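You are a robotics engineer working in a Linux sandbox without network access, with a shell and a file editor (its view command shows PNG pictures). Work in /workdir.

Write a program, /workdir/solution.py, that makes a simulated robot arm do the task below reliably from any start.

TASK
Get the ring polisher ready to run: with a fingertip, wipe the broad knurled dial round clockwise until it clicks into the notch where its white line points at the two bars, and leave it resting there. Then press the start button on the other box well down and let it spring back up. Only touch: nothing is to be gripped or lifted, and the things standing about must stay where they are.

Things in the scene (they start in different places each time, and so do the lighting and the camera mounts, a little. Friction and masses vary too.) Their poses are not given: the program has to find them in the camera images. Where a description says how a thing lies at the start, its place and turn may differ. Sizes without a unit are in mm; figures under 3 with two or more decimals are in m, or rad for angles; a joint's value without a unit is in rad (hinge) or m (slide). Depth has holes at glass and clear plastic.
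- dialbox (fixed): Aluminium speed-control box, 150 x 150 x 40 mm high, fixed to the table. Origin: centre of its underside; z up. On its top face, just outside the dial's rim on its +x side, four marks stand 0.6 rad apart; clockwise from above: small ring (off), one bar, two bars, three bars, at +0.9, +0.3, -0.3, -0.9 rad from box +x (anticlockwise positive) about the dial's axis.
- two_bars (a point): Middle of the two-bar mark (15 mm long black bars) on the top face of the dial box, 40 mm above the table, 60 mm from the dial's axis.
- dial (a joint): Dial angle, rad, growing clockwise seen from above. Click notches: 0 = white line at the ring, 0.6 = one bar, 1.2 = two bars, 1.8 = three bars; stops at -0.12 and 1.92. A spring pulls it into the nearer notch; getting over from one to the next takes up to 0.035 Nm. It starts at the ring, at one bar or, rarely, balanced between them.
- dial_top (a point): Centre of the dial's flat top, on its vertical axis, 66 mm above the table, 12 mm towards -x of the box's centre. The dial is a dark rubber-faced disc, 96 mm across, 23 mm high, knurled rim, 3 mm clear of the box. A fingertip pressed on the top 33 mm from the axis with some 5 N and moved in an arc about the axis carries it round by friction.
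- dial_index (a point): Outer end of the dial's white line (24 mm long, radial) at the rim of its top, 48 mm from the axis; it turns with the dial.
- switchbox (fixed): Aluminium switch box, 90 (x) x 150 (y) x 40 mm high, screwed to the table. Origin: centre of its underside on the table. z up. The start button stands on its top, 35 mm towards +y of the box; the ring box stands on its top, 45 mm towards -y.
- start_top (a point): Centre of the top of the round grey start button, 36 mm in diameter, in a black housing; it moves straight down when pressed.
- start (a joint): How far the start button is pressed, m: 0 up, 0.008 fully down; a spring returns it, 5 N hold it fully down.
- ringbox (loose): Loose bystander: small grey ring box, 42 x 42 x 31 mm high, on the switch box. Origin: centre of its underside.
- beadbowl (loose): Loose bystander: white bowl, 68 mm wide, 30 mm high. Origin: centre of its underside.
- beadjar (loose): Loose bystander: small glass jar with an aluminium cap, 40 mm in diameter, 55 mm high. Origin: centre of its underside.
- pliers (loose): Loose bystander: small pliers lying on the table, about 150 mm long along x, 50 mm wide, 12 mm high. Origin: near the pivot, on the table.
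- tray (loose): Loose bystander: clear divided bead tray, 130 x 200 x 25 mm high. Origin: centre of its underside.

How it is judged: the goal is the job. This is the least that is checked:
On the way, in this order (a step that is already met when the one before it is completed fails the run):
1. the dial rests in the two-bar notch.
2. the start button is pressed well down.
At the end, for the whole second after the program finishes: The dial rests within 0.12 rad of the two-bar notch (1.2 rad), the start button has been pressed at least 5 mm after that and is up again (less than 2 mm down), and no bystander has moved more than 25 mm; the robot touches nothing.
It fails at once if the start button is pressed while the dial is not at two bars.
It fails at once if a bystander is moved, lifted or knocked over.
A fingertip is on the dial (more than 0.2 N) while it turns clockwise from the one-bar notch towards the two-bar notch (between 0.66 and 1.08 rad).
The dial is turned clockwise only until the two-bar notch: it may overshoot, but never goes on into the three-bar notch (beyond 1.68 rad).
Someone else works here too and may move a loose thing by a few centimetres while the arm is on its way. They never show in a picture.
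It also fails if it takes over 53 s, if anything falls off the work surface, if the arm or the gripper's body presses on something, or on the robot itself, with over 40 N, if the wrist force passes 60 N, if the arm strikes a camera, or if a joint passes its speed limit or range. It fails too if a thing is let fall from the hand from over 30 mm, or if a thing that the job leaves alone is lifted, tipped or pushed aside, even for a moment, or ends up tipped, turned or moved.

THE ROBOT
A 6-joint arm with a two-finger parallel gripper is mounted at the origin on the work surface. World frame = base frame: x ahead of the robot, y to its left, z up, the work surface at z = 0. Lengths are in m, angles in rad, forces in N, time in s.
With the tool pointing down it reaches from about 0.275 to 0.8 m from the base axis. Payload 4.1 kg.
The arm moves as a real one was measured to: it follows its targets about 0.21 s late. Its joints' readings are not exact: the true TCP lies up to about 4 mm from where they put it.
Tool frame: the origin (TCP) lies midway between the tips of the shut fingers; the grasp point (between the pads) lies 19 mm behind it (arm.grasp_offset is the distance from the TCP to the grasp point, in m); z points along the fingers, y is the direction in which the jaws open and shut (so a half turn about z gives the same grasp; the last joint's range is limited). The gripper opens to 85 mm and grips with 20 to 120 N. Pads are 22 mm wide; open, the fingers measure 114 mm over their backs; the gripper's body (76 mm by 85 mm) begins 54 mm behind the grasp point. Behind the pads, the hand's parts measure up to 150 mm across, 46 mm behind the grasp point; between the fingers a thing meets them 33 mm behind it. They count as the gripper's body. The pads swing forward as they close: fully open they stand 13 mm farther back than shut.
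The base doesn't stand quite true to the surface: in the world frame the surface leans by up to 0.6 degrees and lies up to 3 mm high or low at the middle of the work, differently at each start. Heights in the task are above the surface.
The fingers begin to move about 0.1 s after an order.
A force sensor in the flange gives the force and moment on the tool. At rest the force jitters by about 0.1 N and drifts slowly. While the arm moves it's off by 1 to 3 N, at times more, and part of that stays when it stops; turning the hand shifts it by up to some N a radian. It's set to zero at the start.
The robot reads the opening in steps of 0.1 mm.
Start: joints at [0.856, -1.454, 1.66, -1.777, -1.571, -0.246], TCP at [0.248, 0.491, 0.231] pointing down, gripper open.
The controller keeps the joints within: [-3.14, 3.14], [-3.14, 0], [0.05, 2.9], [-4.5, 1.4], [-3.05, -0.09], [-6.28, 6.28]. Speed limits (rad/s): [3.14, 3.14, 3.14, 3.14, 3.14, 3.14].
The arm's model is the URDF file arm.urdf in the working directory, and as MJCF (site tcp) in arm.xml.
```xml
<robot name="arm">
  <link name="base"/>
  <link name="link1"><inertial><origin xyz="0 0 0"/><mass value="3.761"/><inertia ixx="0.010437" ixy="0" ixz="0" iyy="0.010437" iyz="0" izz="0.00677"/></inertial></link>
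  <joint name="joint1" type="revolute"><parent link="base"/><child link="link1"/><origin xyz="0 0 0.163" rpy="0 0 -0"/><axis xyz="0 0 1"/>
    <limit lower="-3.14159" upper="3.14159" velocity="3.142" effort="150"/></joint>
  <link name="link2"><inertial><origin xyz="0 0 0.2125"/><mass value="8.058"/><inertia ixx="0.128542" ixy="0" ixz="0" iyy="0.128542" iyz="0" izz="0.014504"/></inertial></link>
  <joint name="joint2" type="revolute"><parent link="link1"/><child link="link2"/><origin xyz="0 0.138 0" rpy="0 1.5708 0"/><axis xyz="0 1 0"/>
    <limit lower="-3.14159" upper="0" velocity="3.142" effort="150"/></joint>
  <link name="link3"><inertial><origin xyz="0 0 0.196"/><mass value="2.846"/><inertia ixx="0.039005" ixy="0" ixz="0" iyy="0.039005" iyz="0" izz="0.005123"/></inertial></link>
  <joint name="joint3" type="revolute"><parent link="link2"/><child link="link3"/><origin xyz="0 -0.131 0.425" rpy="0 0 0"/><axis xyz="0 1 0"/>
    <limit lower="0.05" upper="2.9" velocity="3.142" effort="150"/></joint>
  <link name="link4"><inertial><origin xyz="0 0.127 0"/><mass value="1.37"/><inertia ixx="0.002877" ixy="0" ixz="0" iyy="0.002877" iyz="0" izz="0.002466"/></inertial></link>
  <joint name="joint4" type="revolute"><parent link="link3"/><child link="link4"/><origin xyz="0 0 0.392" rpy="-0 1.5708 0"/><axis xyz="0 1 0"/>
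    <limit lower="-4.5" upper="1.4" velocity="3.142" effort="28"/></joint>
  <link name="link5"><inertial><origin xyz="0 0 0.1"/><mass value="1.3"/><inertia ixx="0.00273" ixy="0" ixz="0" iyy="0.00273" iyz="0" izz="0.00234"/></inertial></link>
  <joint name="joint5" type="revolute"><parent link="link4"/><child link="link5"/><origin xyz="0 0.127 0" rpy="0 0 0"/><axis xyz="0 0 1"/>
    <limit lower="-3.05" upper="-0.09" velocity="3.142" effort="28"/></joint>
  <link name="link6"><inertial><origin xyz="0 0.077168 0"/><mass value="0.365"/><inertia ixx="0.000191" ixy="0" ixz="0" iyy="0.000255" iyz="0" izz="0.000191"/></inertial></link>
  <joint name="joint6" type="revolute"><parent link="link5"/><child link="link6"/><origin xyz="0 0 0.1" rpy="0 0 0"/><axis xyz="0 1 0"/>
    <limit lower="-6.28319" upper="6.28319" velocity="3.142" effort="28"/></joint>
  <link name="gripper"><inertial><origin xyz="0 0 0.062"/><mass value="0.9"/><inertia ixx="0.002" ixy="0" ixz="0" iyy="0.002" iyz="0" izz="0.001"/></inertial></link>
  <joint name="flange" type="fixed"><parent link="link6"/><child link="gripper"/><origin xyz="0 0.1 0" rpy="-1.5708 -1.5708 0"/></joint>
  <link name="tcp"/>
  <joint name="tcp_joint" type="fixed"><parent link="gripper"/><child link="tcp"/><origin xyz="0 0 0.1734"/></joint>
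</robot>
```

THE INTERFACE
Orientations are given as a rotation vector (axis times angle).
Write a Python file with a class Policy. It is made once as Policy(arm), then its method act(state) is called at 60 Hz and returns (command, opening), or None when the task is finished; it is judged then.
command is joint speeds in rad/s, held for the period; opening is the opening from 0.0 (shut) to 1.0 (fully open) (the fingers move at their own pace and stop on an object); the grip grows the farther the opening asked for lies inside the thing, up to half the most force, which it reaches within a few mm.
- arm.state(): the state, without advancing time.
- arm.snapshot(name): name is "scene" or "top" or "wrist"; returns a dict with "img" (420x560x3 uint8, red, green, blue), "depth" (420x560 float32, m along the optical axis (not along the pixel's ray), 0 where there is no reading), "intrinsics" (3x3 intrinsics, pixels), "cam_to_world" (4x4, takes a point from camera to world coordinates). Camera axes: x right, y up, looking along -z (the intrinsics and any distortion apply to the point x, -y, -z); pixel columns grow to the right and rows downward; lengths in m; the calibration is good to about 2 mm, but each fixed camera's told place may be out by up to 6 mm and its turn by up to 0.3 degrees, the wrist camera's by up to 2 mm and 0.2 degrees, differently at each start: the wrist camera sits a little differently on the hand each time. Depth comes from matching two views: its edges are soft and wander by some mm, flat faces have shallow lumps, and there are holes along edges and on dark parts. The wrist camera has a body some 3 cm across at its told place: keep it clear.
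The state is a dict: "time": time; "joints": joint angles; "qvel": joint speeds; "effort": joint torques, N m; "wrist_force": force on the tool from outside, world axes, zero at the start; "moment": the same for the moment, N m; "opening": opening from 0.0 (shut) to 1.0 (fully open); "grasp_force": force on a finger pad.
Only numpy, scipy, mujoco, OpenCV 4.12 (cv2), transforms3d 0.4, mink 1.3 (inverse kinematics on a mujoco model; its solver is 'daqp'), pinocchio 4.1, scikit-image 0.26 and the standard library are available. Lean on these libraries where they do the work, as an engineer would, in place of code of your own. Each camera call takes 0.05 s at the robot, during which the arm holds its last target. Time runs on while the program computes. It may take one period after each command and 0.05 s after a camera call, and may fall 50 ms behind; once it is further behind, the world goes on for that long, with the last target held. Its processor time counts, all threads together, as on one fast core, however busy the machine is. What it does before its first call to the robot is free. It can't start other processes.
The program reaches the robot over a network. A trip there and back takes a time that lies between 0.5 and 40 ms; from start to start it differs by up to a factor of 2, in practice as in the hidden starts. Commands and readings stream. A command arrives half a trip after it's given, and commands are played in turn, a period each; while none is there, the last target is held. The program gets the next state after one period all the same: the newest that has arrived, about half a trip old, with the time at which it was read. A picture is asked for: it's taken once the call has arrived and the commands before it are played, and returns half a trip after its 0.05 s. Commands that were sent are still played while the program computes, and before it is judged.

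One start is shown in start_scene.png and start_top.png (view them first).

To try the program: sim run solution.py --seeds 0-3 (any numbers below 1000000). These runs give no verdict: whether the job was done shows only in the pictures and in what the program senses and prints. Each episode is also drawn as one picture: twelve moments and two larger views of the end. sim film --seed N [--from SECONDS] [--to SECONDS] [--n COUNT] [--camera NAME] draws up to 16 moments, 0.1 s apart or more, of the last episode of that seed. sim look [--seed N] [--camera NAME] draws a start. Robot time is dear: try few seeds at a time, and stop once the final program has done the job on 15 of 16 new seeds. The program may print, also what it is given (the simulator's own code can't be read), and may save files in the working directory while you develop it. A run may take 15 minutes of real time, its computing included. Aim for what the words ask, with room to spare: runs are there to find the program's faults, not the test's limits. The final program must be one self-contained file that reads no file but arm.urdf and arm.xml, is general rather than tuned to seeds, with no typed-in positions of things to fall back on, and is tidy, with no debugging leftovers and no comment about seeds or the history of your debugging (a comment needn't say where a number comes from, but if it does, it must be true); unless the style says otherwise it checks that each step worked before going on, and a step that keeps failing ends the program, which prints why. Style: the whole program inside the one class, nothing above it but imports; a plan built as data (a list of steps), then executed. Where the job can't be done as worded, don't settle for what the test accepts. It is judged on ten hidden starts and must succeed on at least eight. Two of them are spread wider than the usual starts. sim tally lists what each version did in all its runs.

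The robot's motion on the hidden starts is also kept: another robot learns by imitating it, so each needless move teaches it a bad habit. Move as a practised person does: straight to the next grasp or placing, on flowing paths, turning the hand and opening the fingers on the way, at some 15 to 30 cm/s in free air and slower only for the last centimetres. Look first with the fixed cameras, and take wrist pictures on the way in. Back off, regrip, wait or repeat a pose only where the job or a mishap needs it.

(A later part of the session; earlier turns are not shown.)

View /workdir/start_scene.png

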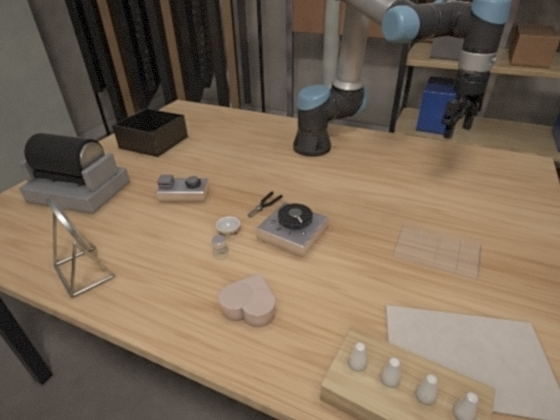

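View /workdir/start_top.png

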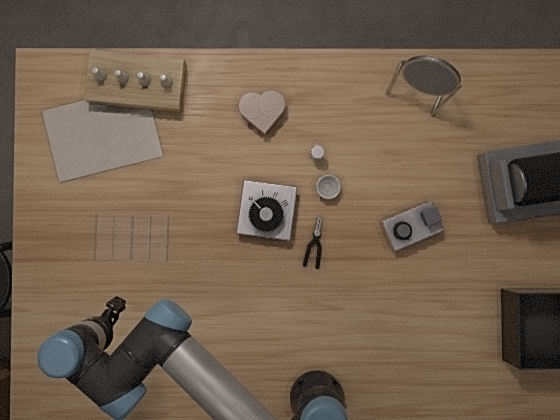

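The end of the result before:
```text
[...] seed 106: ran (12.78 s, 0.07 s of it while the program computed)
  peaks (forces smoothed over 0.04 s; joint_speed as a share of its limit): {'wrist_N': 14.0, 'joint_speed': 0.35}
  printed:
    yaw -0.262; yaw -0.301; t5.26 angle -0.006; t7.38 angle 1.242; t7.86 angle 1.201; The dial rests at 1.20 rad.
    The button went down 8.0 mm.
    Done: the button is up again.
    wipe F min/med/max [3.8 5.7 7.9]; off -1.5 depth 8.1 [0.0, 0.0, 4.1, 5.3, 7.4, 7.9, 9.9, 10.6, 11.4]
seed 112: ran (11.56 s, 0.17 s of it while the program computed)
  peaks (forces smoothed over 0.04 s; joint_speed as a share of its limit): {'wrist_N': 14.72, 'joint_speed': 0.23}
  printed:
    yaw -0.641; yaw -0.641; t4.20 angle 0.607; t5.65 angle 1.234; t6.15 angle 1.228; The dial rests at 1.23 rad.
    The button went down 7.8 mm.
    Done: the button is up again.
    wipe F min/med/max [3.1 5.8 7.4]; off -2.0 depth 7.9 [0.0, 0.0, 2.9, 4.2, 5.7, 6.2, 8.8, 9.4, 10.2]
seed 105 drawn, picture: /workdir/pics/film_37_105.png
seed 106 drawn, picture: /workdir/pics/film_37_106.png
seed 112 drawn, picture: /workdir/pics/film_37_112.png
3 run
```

```bash
cd /workdir; sim run solution.py --seeds 200-215 | grep -v -e drawn -e printed | sed 's/peaks (.*limit)://'; python - <<'E'
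import cv2,glob,numpy as np
ims=[cv2.imread(glob.glob(f'pics/film_*_{s}.png')[0]) for s in range(200,216)]
t=[cv2.resize(i[675+60:675+330,600+170:1200-30],None,fx=1.2,fy=1.2) for i in ims]
cv2.imwrite('dev/m.png',np.vstack([np.hstack(t[i:i+4]) for i in range(0,16,4)]))
t=[cv2.resize(i[675:,:600],None,fx=.8,fy=.8) for i in ims]
cv2.imwrite('dev/m2.png',np.vstack([np.hstack(t[i:i+4]) for i in range(0,16,4)]))
E
```

View /workdir/dev/m.png

View /workdir/dev/m2.png

```text
seed 200: ran (12.53 s, 1.81 s of it while the program computed)
   {'wrist_N': 13.43, 'joint_speed': 0.23}
    The dial rests at 1.22 rad.
    The button went down 8.0 mm.
    Done: the button is up again.
seed 201: ran (12.47 s, 0.64 s of it while the program computed)
   {'wrist_N': 14.38, 'joint_speed': 0.31}
    The dial rests at 1.21 rad.
    The button went down 7.6 mm.
    Done: the button is up again.
seed 202: ran (12.62 s, 1.17 s of it while the program computed)
   {'wrist_N': 18.3, 'joint_speed': 0.31}
    The dial rests at 1.20 rad.
    The button went down 8.0 mm.
    Done: the button is up again.
seed 203: ran (11.18 s, 1.06 s of it while the program computed)
   {'wrist_N': 15.81, 'joint_speed': 0.23}
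    The dial rests at 1.21 rad.
    The button went down 7.9 mm.
    Done: the button is up again.
seed 204: ran (11.98 s, 0.07 s of it while the program computed)
   {'wrist_N': 15.91, 'joint_speed': 0.31}
    The dial rests at 1.23 rad.
    The button went down 7.8 mm.
    Done: the button is up again.
seed 205: ran (11.42 s, 0.12 s of it while the program computed)
   {'wrist_N': 13.99, 'joint_speed': 0.23}
    The dial rests at 1.21 rad.
    The button went down 7.6 mm.
    Done: the button is up again.
seed 206: ran (11.66 s, 0.08 s of it while the program computed)
   {'wrist_N': 15.41, 'joint_speed': 0.31}
    The dial rests at 1.21 rad.
    The button went down 8.1 mm.
    Done: the button is up again.
seed 207: ran (10.25 s, 0.11 s of it while the program computed)
   {'wrist_N': 16.74, 'joint_speed': 0.23}
    The dial rests at 1.22 rad.
    The button went down 8.1 mm.
    Done: the button is up again.
seed 208: ran (12.27 s, 0.19 s of it while the program computed)
   {'wrist_N': 14.97, 'joint_speed': 0.31}
    The dial rests at 1.20 rad.
    The button went down 7.8 mm.
    Done: the button is up again.
seed 209: ran (13.37 s, 0.12 s of it while the program computed)
   {'wrist_N': 14.98, 'joint_speed': 0.31}
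    The dial rests at 1.21 rad.
    The button went down 8.0 mm.
    Done: the button is up again.
seed 210: ran (12.62 s, 0.12 s of it while the program computed)
   {'wrist_N': 13.78, 'joint_speed': 0.3}
    The dial rests at 1.21 rad.
    The button went down 7.9 mm.
    Done: the button is up again.
seed 211: ran (11.01 s, 0.12 s of it while the program computed)
   {'wrist_N': 15.73, 'joint_speed': 0.23}
    The dial rests at 1.22 rad.
    The button went down 8.3 mm.
    Done: the button is up again.
seed 212: ran (13.08 s, 0.12 s of it while the program computed)
   {'wrist_N': 13.98, 'joint_speed': 0.24}
    The dial rests at 1.20 rad.
    The button went down 7.5 mm.
    Done: the button is up again.
seed 213: ran (13.92 s, 0.17 s of it while the program computed)
   {'wrist_N': 15.83, 'joint_speed': 0.31}
    The dial rests at 1.20 rad.
    The button went down 7.8 mm.
    Done: the button is up again.
seed 214: ran (10.3 s, 0.12 s of it while the program computed)
   {'wrist_N': 17.37, 'joint_speed': 0.23}
    The dial rests at 1.22 rad.
    The button went down 8.1 mm.
    Done: the button is up again.
seed 215: ran (11.32 s, 0.2 s of it while the program computed)
   {'wrist_N': 14.31, 'joint_speed': 0.23}
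    The dial rests at 1.22 rad.
    The button went down 8.3 mm.
    Done: the button is up again.
16 run
```

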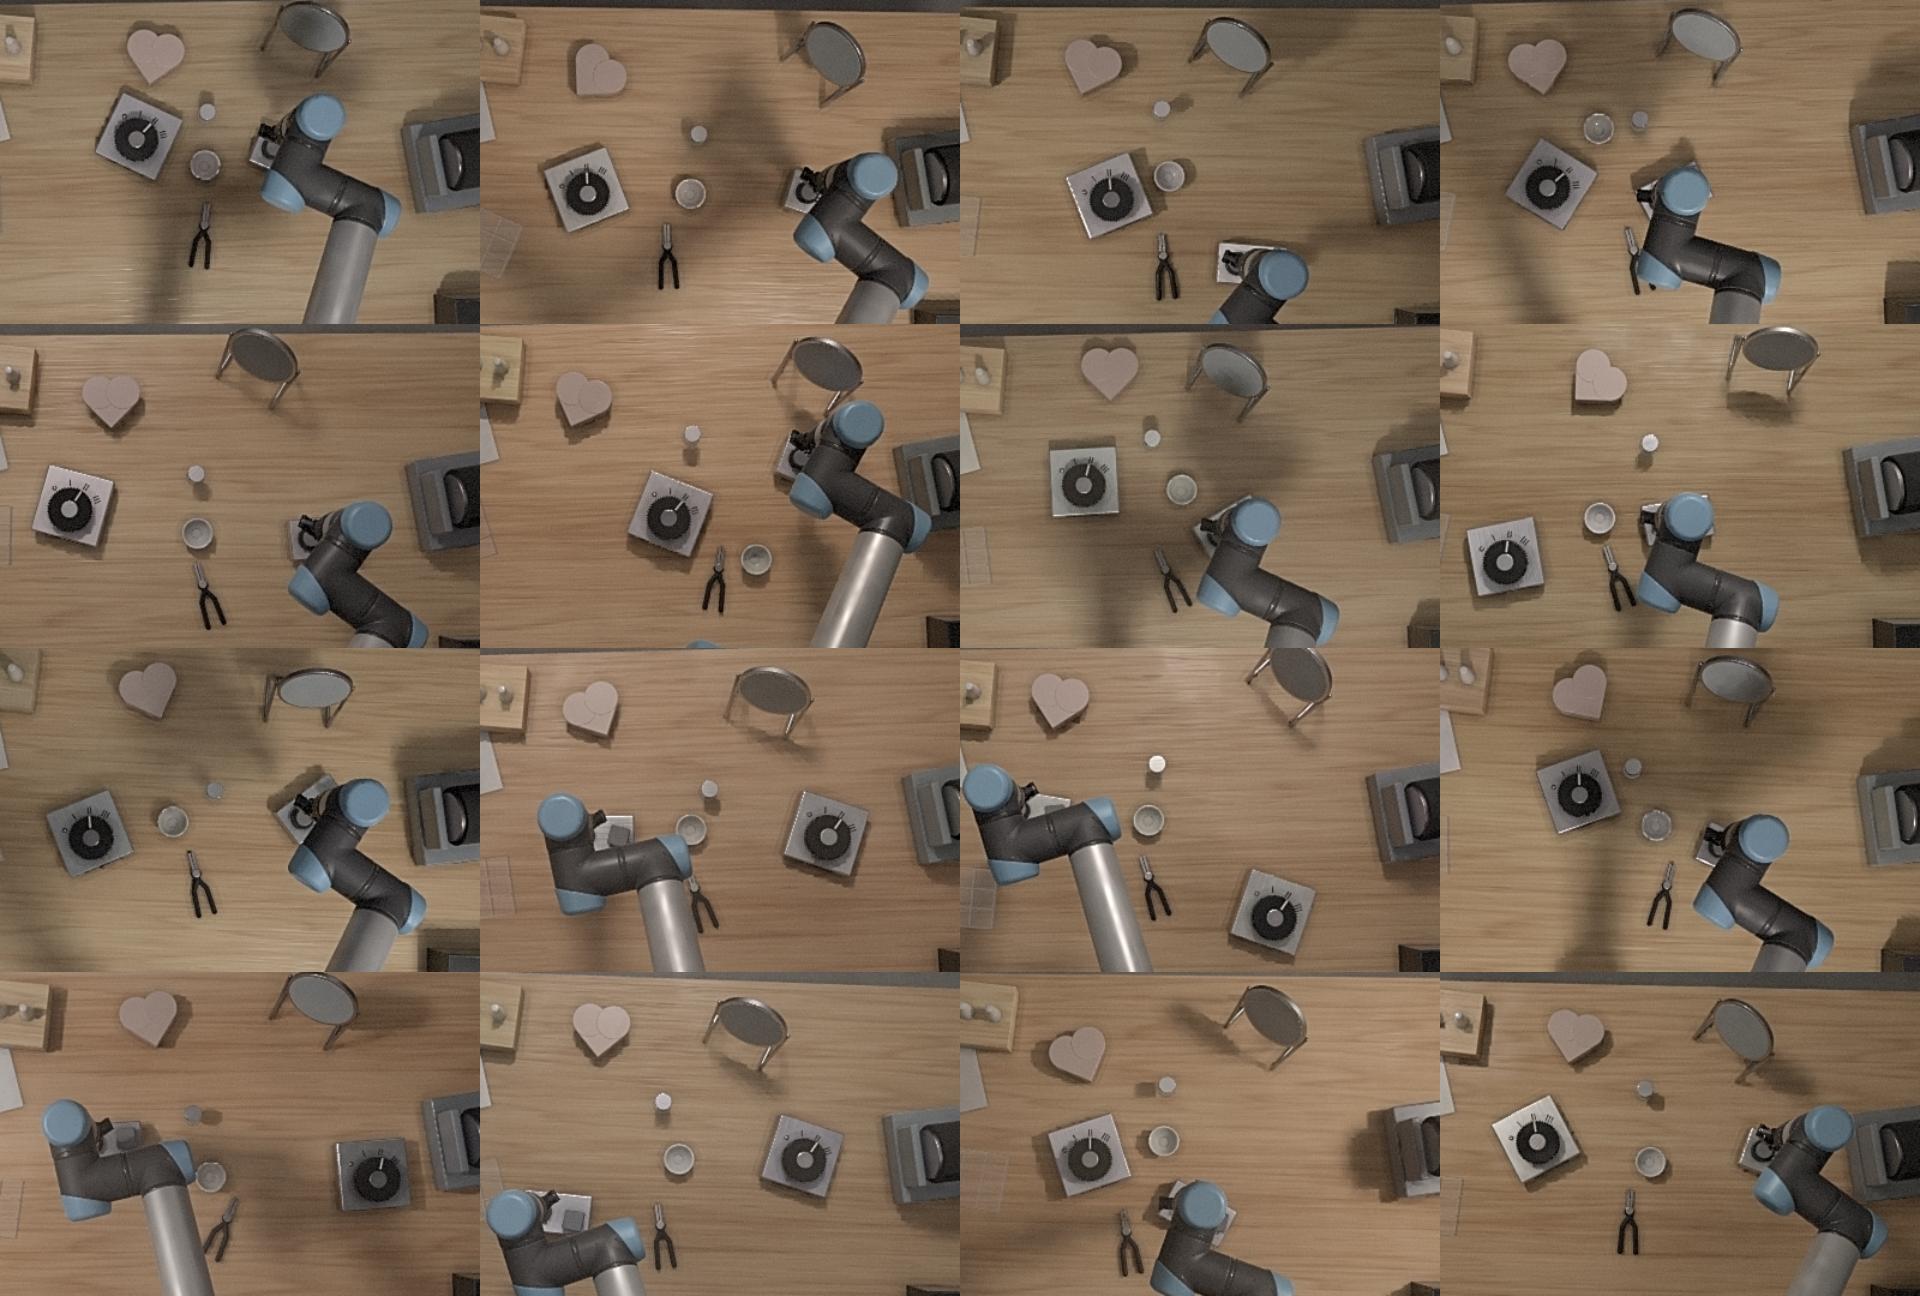

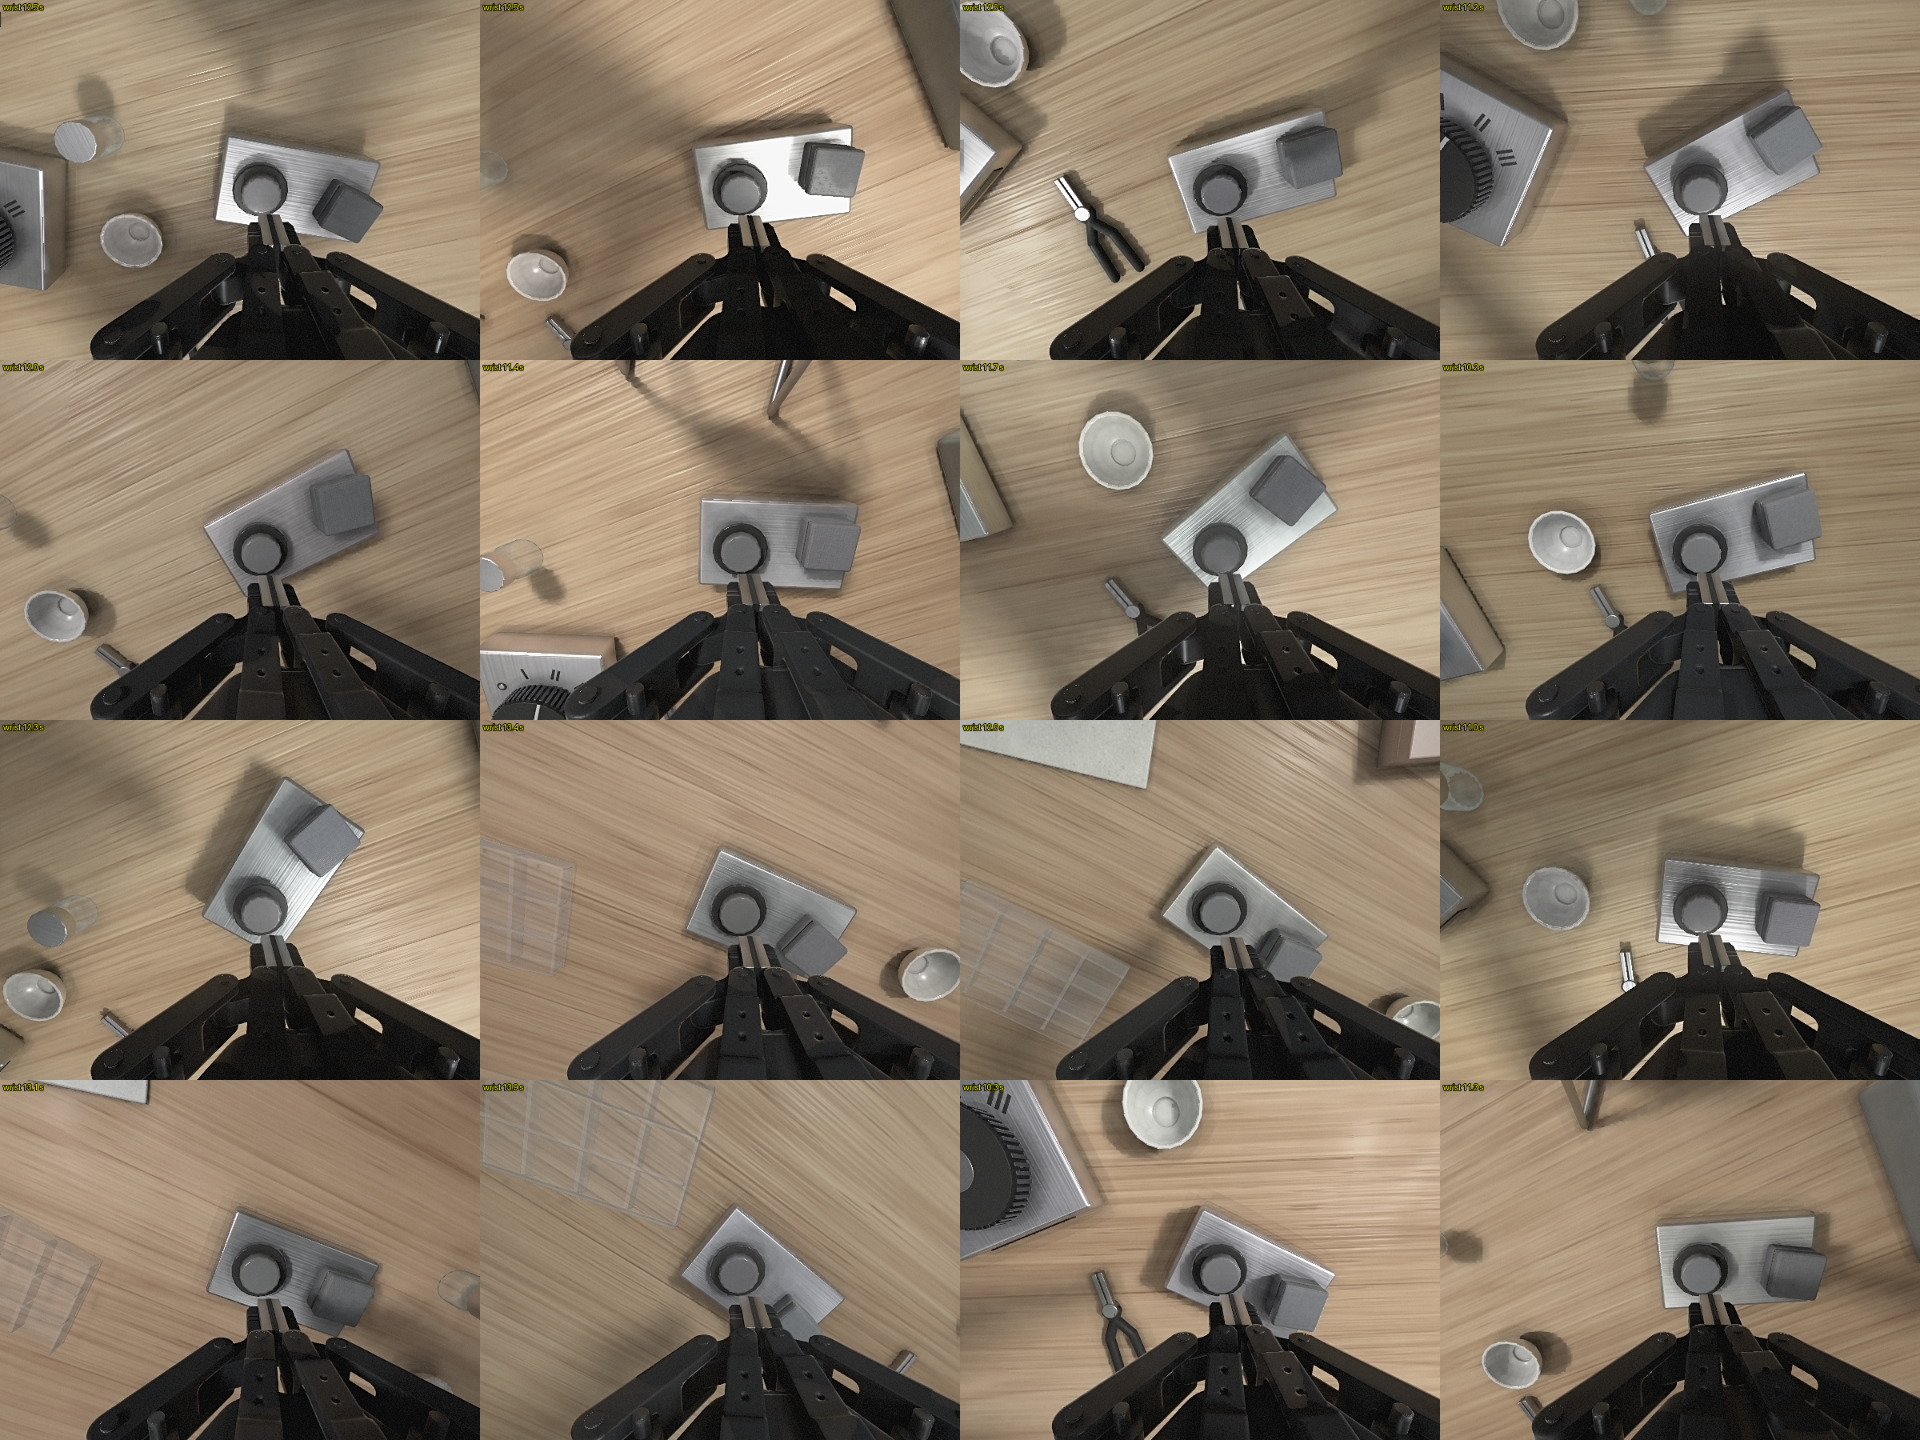

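```bash
cd /workdir; sim film --seed 213 --from 9.6 --to 13.5 --n 12 --camera wrist; cp $(ls -t pics/* | head -1) dev/m.png; sim tally solution.py | tail -8; sed -n 1,215p solution.py
```

View /workdir/dev/m.png

```text
picture: /workdir/pics/part_0_213.png
version 3, dev/logged.py: 3 runs, on seeds 0-2; peak wrist force 24 N, highest fall 0 mm, largest shift of a thing to be left alone 0 mm
version 4, dev/logged.py: 3 runs, on seeds 0,2-3; peak wrist force 16 N, highest fall 0 mm, largest shift of a thing to be left alone 0 mm
version 5, dev/faults.py: 1 runs, on seeds 4; peak wrist force 17 N, highest fall 0 mm, largest shift of a thing to be left alone 0 mm
version 6, dev/logged.py: 4 runs, on seeds 5-8; peak wrist force 16 N, highest fall 0 mm, largest shift of a thing to be left alone 0 mm
version 7, solution.py: 16 runs, on seeds 100-115; peak wrist force 32 N, highest fall 0 mm, largest shift of a thing to be left alone 0 mm
version 8, dev/logged.py: 2 runs, on seeds 106,112; peak wrist force 32 N, highest fall 0 mm, largest shift of a thing to be left alone 0 mm
version 9, dev/logged.py: 3 runs, on seeds 105-106,112; peak wrist force 16 N, highest fall 0 mm, largest shift of a thing to be left alone 0 mm
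version 10, solution.py as it stands: 16 runs, on seeds 200-215; peak wrist force 18 N, highest fall 0 mm, largest shift of a thing to be left alone 0 mm
from collections import Counter, deque

import cv2
import mink
import mujoco
import numpy as np
from scipy.interpolate import BPoly
from scipy.spatial.transform import Rotation


class Policy:
    """Wipes the dial round to two bars with the shut fingertips, then presses start.

    The hand always points down, so a pose is (x, y, z, yaw). Yaw is the heading
    of tool x, the side on which the wrist camera sits. Steps that move the arm
    are generators of poses, one per period; a step that fails raises Failed.
    """

    class Failed(Exception):
        """A step did not work; the message says why."""

    class Ruined(Failed):
        """A failure that trying again cannot mend."""

    DT = 1 / 60
    TRIES = 3

    # The things (m, rad). Heights are above the table.
    BOX_TOP = 0.040
    BOX_HALF = 0.075
    DIAL_TOP = 0.066
    DIAL_OFFSET = 0.012      # from the dial's axis to the box's centre, along box x
    RING_MARK = 0.9          # bearing of the white line from box x at dial angle 0
    TWO_BARS = 1.2
    BUTTON_TOP = 0.064
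    BUTTON_STROKE = 0.008
    DISC_RADIUS = 0.018      # both the button and the dial's bright hub

    # Motion (m, rad, s, N).
    CRUISE = 0.27
    ACCELERATION = 0.7
    CREEP = 0.005            # speed at which a hard surface is met
    CREEP_GAP = 0.003
    WIPE_RADIUS = 0.033
    WIPE_FORCE = 6.0
    LEAN = 0.0003            # a target this far below the tip gives about the wiping force
    TOUCH_FORCE = 2.0
    PRESS_FORCE = 8.0
    BUMP_FORCE = 15.0
    UP = np.array([0.0, 0.0, 1.0])

    def __init__(self, arm):
        cv2.setNumThreads(1)
        self.arm = arm
        model = mujoco.MjModel.from_xml_path("arm.xml")
        self.commanded = mink.Configuration(model)
        self.measured = mink.Configuration(model)
        self.task = mink.FrameTask("tcp", "site", position_cost=1.0, orientation_cost=0.5)
        self.limits = [mink.ConfigurationLimit(model),
                       mink.VelocityLimit(model, {f"joint{i}": 2.5 for i in range(1, 7)})]

        self.pose = None                 # commanded pose
        self.stride = np.zeros(4)        # its change in the last period
        self.hand = None                 # measured pose
        self.forces = deque(maxlen=20)   # recent vertical force readings
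        self.force_zero = 0.0
        self.dial = None                 # centre of the dial's top
        self.box_yaw = None
        self.button = None               # centre of the button's top
        self.touch_offset = 0.0          # height as felt minus height as seen

        # Each step: name, action, the step to resume from if it fails.
        plan = [
            ("find the boxes", self.survey, "find the boxes"),
            ("reach the dial", self.reach_dial, "reach the dial"),
            ("touch the dial", self.touch_dial, "reach the dial"),
            ("wipe to two bars", self.wipe_dial, "reach the dial"),
            ("leave the dial", self.leave_dial, "reach the dial"),
            ("reach the button", self.reach_button, "reach the button"),
            ("press the button", self.press_button, "reach the button"),
            ("release the button", self.release_button, "reach the button"),
        ]
        self.path = None                 # the move under way; it may span two steps
        self.poses = self.execute(plan)

    # ------------------------------------------------------------ execution

    def act(self, state):
        self.hand = self.pose_at(self.measured, state["joints"])
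        self.forces.append(state["wrist_force"][2])
        if self.pose is None:
            self.pose = self.pose_at(self.commanded, state["joints"])
        pose = next(self.poses, None)
        if pose is None:
            return None
        self.stride, self.pose = pose - self.pose, pose
        turn = mink.SO3.from_matrix(Rotation.from_euler("xz", [np.pi, pose[3]]).as_matrix())
        self.task.set_target(mink.SE3.from_rotation_and_translation(turn, pose[:3]))
        speeds = mink.solve_ik(self.commanded, [self.task], self.DT, "daqp",
                               damping=1e-8, limits=self.limits)
        self.commanded.integrate_inplace(speeds, self.DT)
        return speeds, 0.0

    def execute(self, plan):
        names = [name for name, _, _ in plan]
        failures = Counter()
        index = 0
        while index < len(plan):
            name, action, resume = plan[index]
            try:
                yield from action() or ()
                index += 1
            except self.Failed as why:
                failures[name] += 1
                print(f"Could not {name}: {why}.")
                yield from self.back_off()
                if failures[name] == self.TRIES or isinstance(why, self.Ruined):
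                    print(f"Giving up after {failures[name]} failure(s) to {name}.")
                    return
                index = names.index(resume)
        print("Done: the button is up again.")

    # ---------------------------------------------------------------- steps

    def survey(self):
        """Find the dial and the button in the top camera's picture."""
        shot = self.arm.snapshot("top")
        cell = 0.003
        xy = np.dstack(np.mgrid[0.15:0.9:cell, -0.7:0.7:cell])
        plane = self.table_plane(shot, xy[::6, ::6])
        table = xy @ plane[:2] + plane[2]
        grey, z = self.view(shot, xy, table + self.BUTTON_TOP)
        shade = np.log(grey + 10)

        def level(height):
            return np.where(np.isnan(z), 0.5, np.abs(z - table - height) < 0.011)

        def find(what, height, top, dark, box):
            """A raised disc with a bright middle and a dark ring, on a box's top."""
            def mean(image, radii):
                return self.ring_mean(image, radii, cell)
            contrast = np.minimum(mean(shade, (0, 0.014)), mean(shade, box)) - mean(shade, dark)
            score = mean(level(height), top) * mean(level(self.BOX_TOP), box) * contrast
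            best = np.unravel_index(score.argmax(), score.shape)
            if score[best] < 0.2:
                raise self.Failed(f"the {what} is not in the top camera's picture")
            return np.r_[xy[best], table[best] + height]

        self.dial = find("dial", self.DIAL_TOP, (0, 0.042), (0.023, 0.044), (0.054, 0.062))
        self.button = find("button", self.BUTTON_TOP, (0, 0.015), (0.019, 0.024), (0.030, 0.038))
        self.box_yaw = self.box_heading(shot, tolerance=0.012)

    def reach_dial(self):
        """Come down over the dial opposite its marks, so the wrist camera sees them."""
        outward = np.arctan2(self.dial[1], self.dial[0])
        facing = self.box_yaw + np.clip(self.wrap(outward - self.box_yaw), -0.6, 0.6)
        yaw = outward + self.wrap(facing - outward) + 0.45   # about half a wipe ahead

        def goal():
            return np.r_[self.rim_point(yaw) + self.CREEP_GAP * self.UP, yaw]

        yield from self.follow(self.swing(goal), until=lambda: self.overlooks(self.dial))
        shot = self.arm.snapshot("wrist")
        correction = self.locate_disc(shot, self.dial, "dial") - self.dial
        self.dial = self.dial + correction
        self.button = self.button + correction   # the top camera's error is much the same there
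        self.box_yaw = self.box_heading(shot, tolerance=0.005)
        yield from self.follow(self.path)

    def touch_dial(self):
        """Creep down to the dial's top and lean on it lightly."""
        self.force_zero = np.median(self.forces)
        yield from self.creep(self.TOUCH_FORCE, floor=self.dial[2] - 0.008)
        self.touch_offset = self.hand[2] - self.dial[2]
        rise = self.hand[2] - self.LEAN - self.pose[2]
        for _ in range(4):
            yield self.pose + [0, 0, rise / 4, 0]

    def wipe_dial(self):
        """Carry the dial clockwise; the hand turns with it, so the tip does not slip."""
        for stroke in range(self.TRIES + 1):
            turn = self.TWO_BARS - self.read_dial()
            if turn < 0.08:
                return
            if stroke < self.TRIES:
                yield from self.arc(turn)
        raise self.Failed("the dial does not follow the fingertip")

    def leave_dial(self):
        """Set off for the button, checking on the way up that the dial stays in its notch."""
        yield from self.follow(self.swing(self.button_goal),
                               until=lambda: self.hand[2] > self.dial[2] + 0.018)
        angle = self.read_dial()
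        if angle > self.TWO_BARS + 0.3:
            raise self.Ruined(f"it has gone on to {angle:.2f} rad and may only turn clockwise")
        if abs(angle - self.TWO_BARS) > 0.12:
            raise self.Failed(f"it rests at {angle:.2f} rad, not at two bars")
        print(f"The dial rests at {angle:.2f} rad.")

    def reach_button(self):
        """Come down on the middle of the button and push it most of the way in."""
        yield from self.follow(self.path or self.swing(self.button_goal),
                               until=lambda: self.overlooks(self.button))
        self.button = self.locate_disc(self.arm.snapshot("wrist"), self.button, "button")
        yield from self.follow(self.path, until=lambda: self.button_depth() > -0.003)
        self.force_zero = np.median(self.forces)
        yield from self.follow(self.path)

    def press_button(self):
        """Push on until the button is felt to bottom out."""
        bottom = self.button[2] + self.touch_offset - self.BUTTON_STROKE
        yield from self.creep(self.PRESS_FORCE, floor=bottom - 0.006)
        depth = self.button_depth()
        if depth < 0.006:
            raise self.Failed(f"it stopped after {1000 * depth:.1f} mm")
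```

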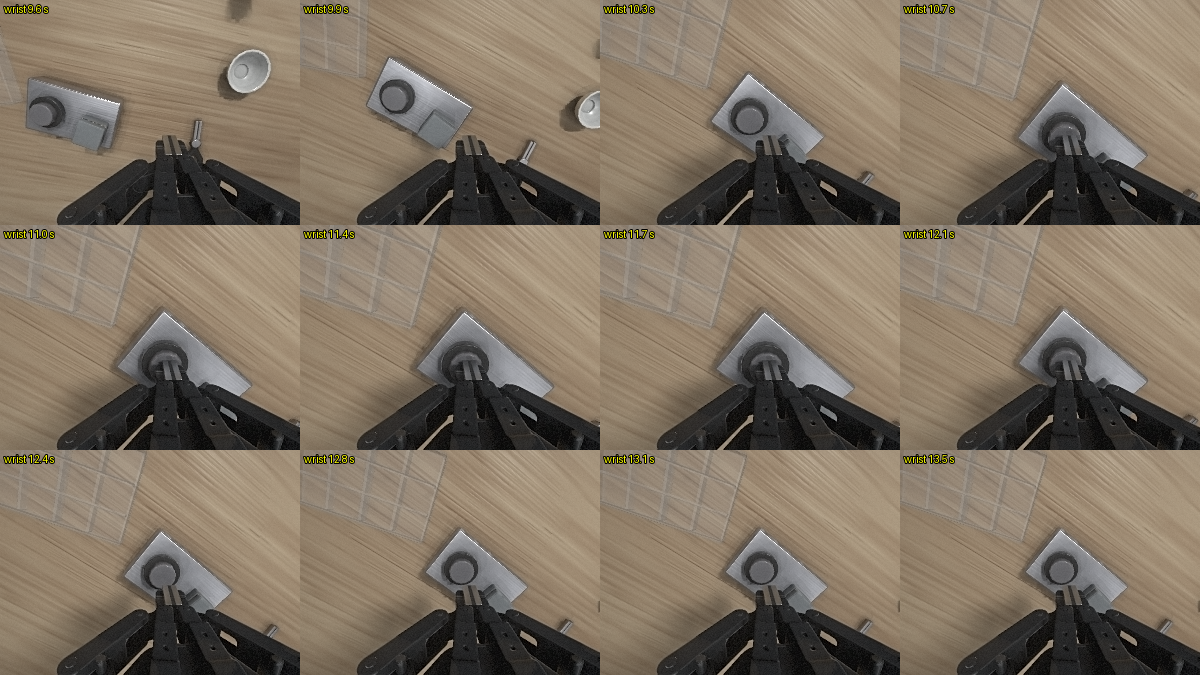

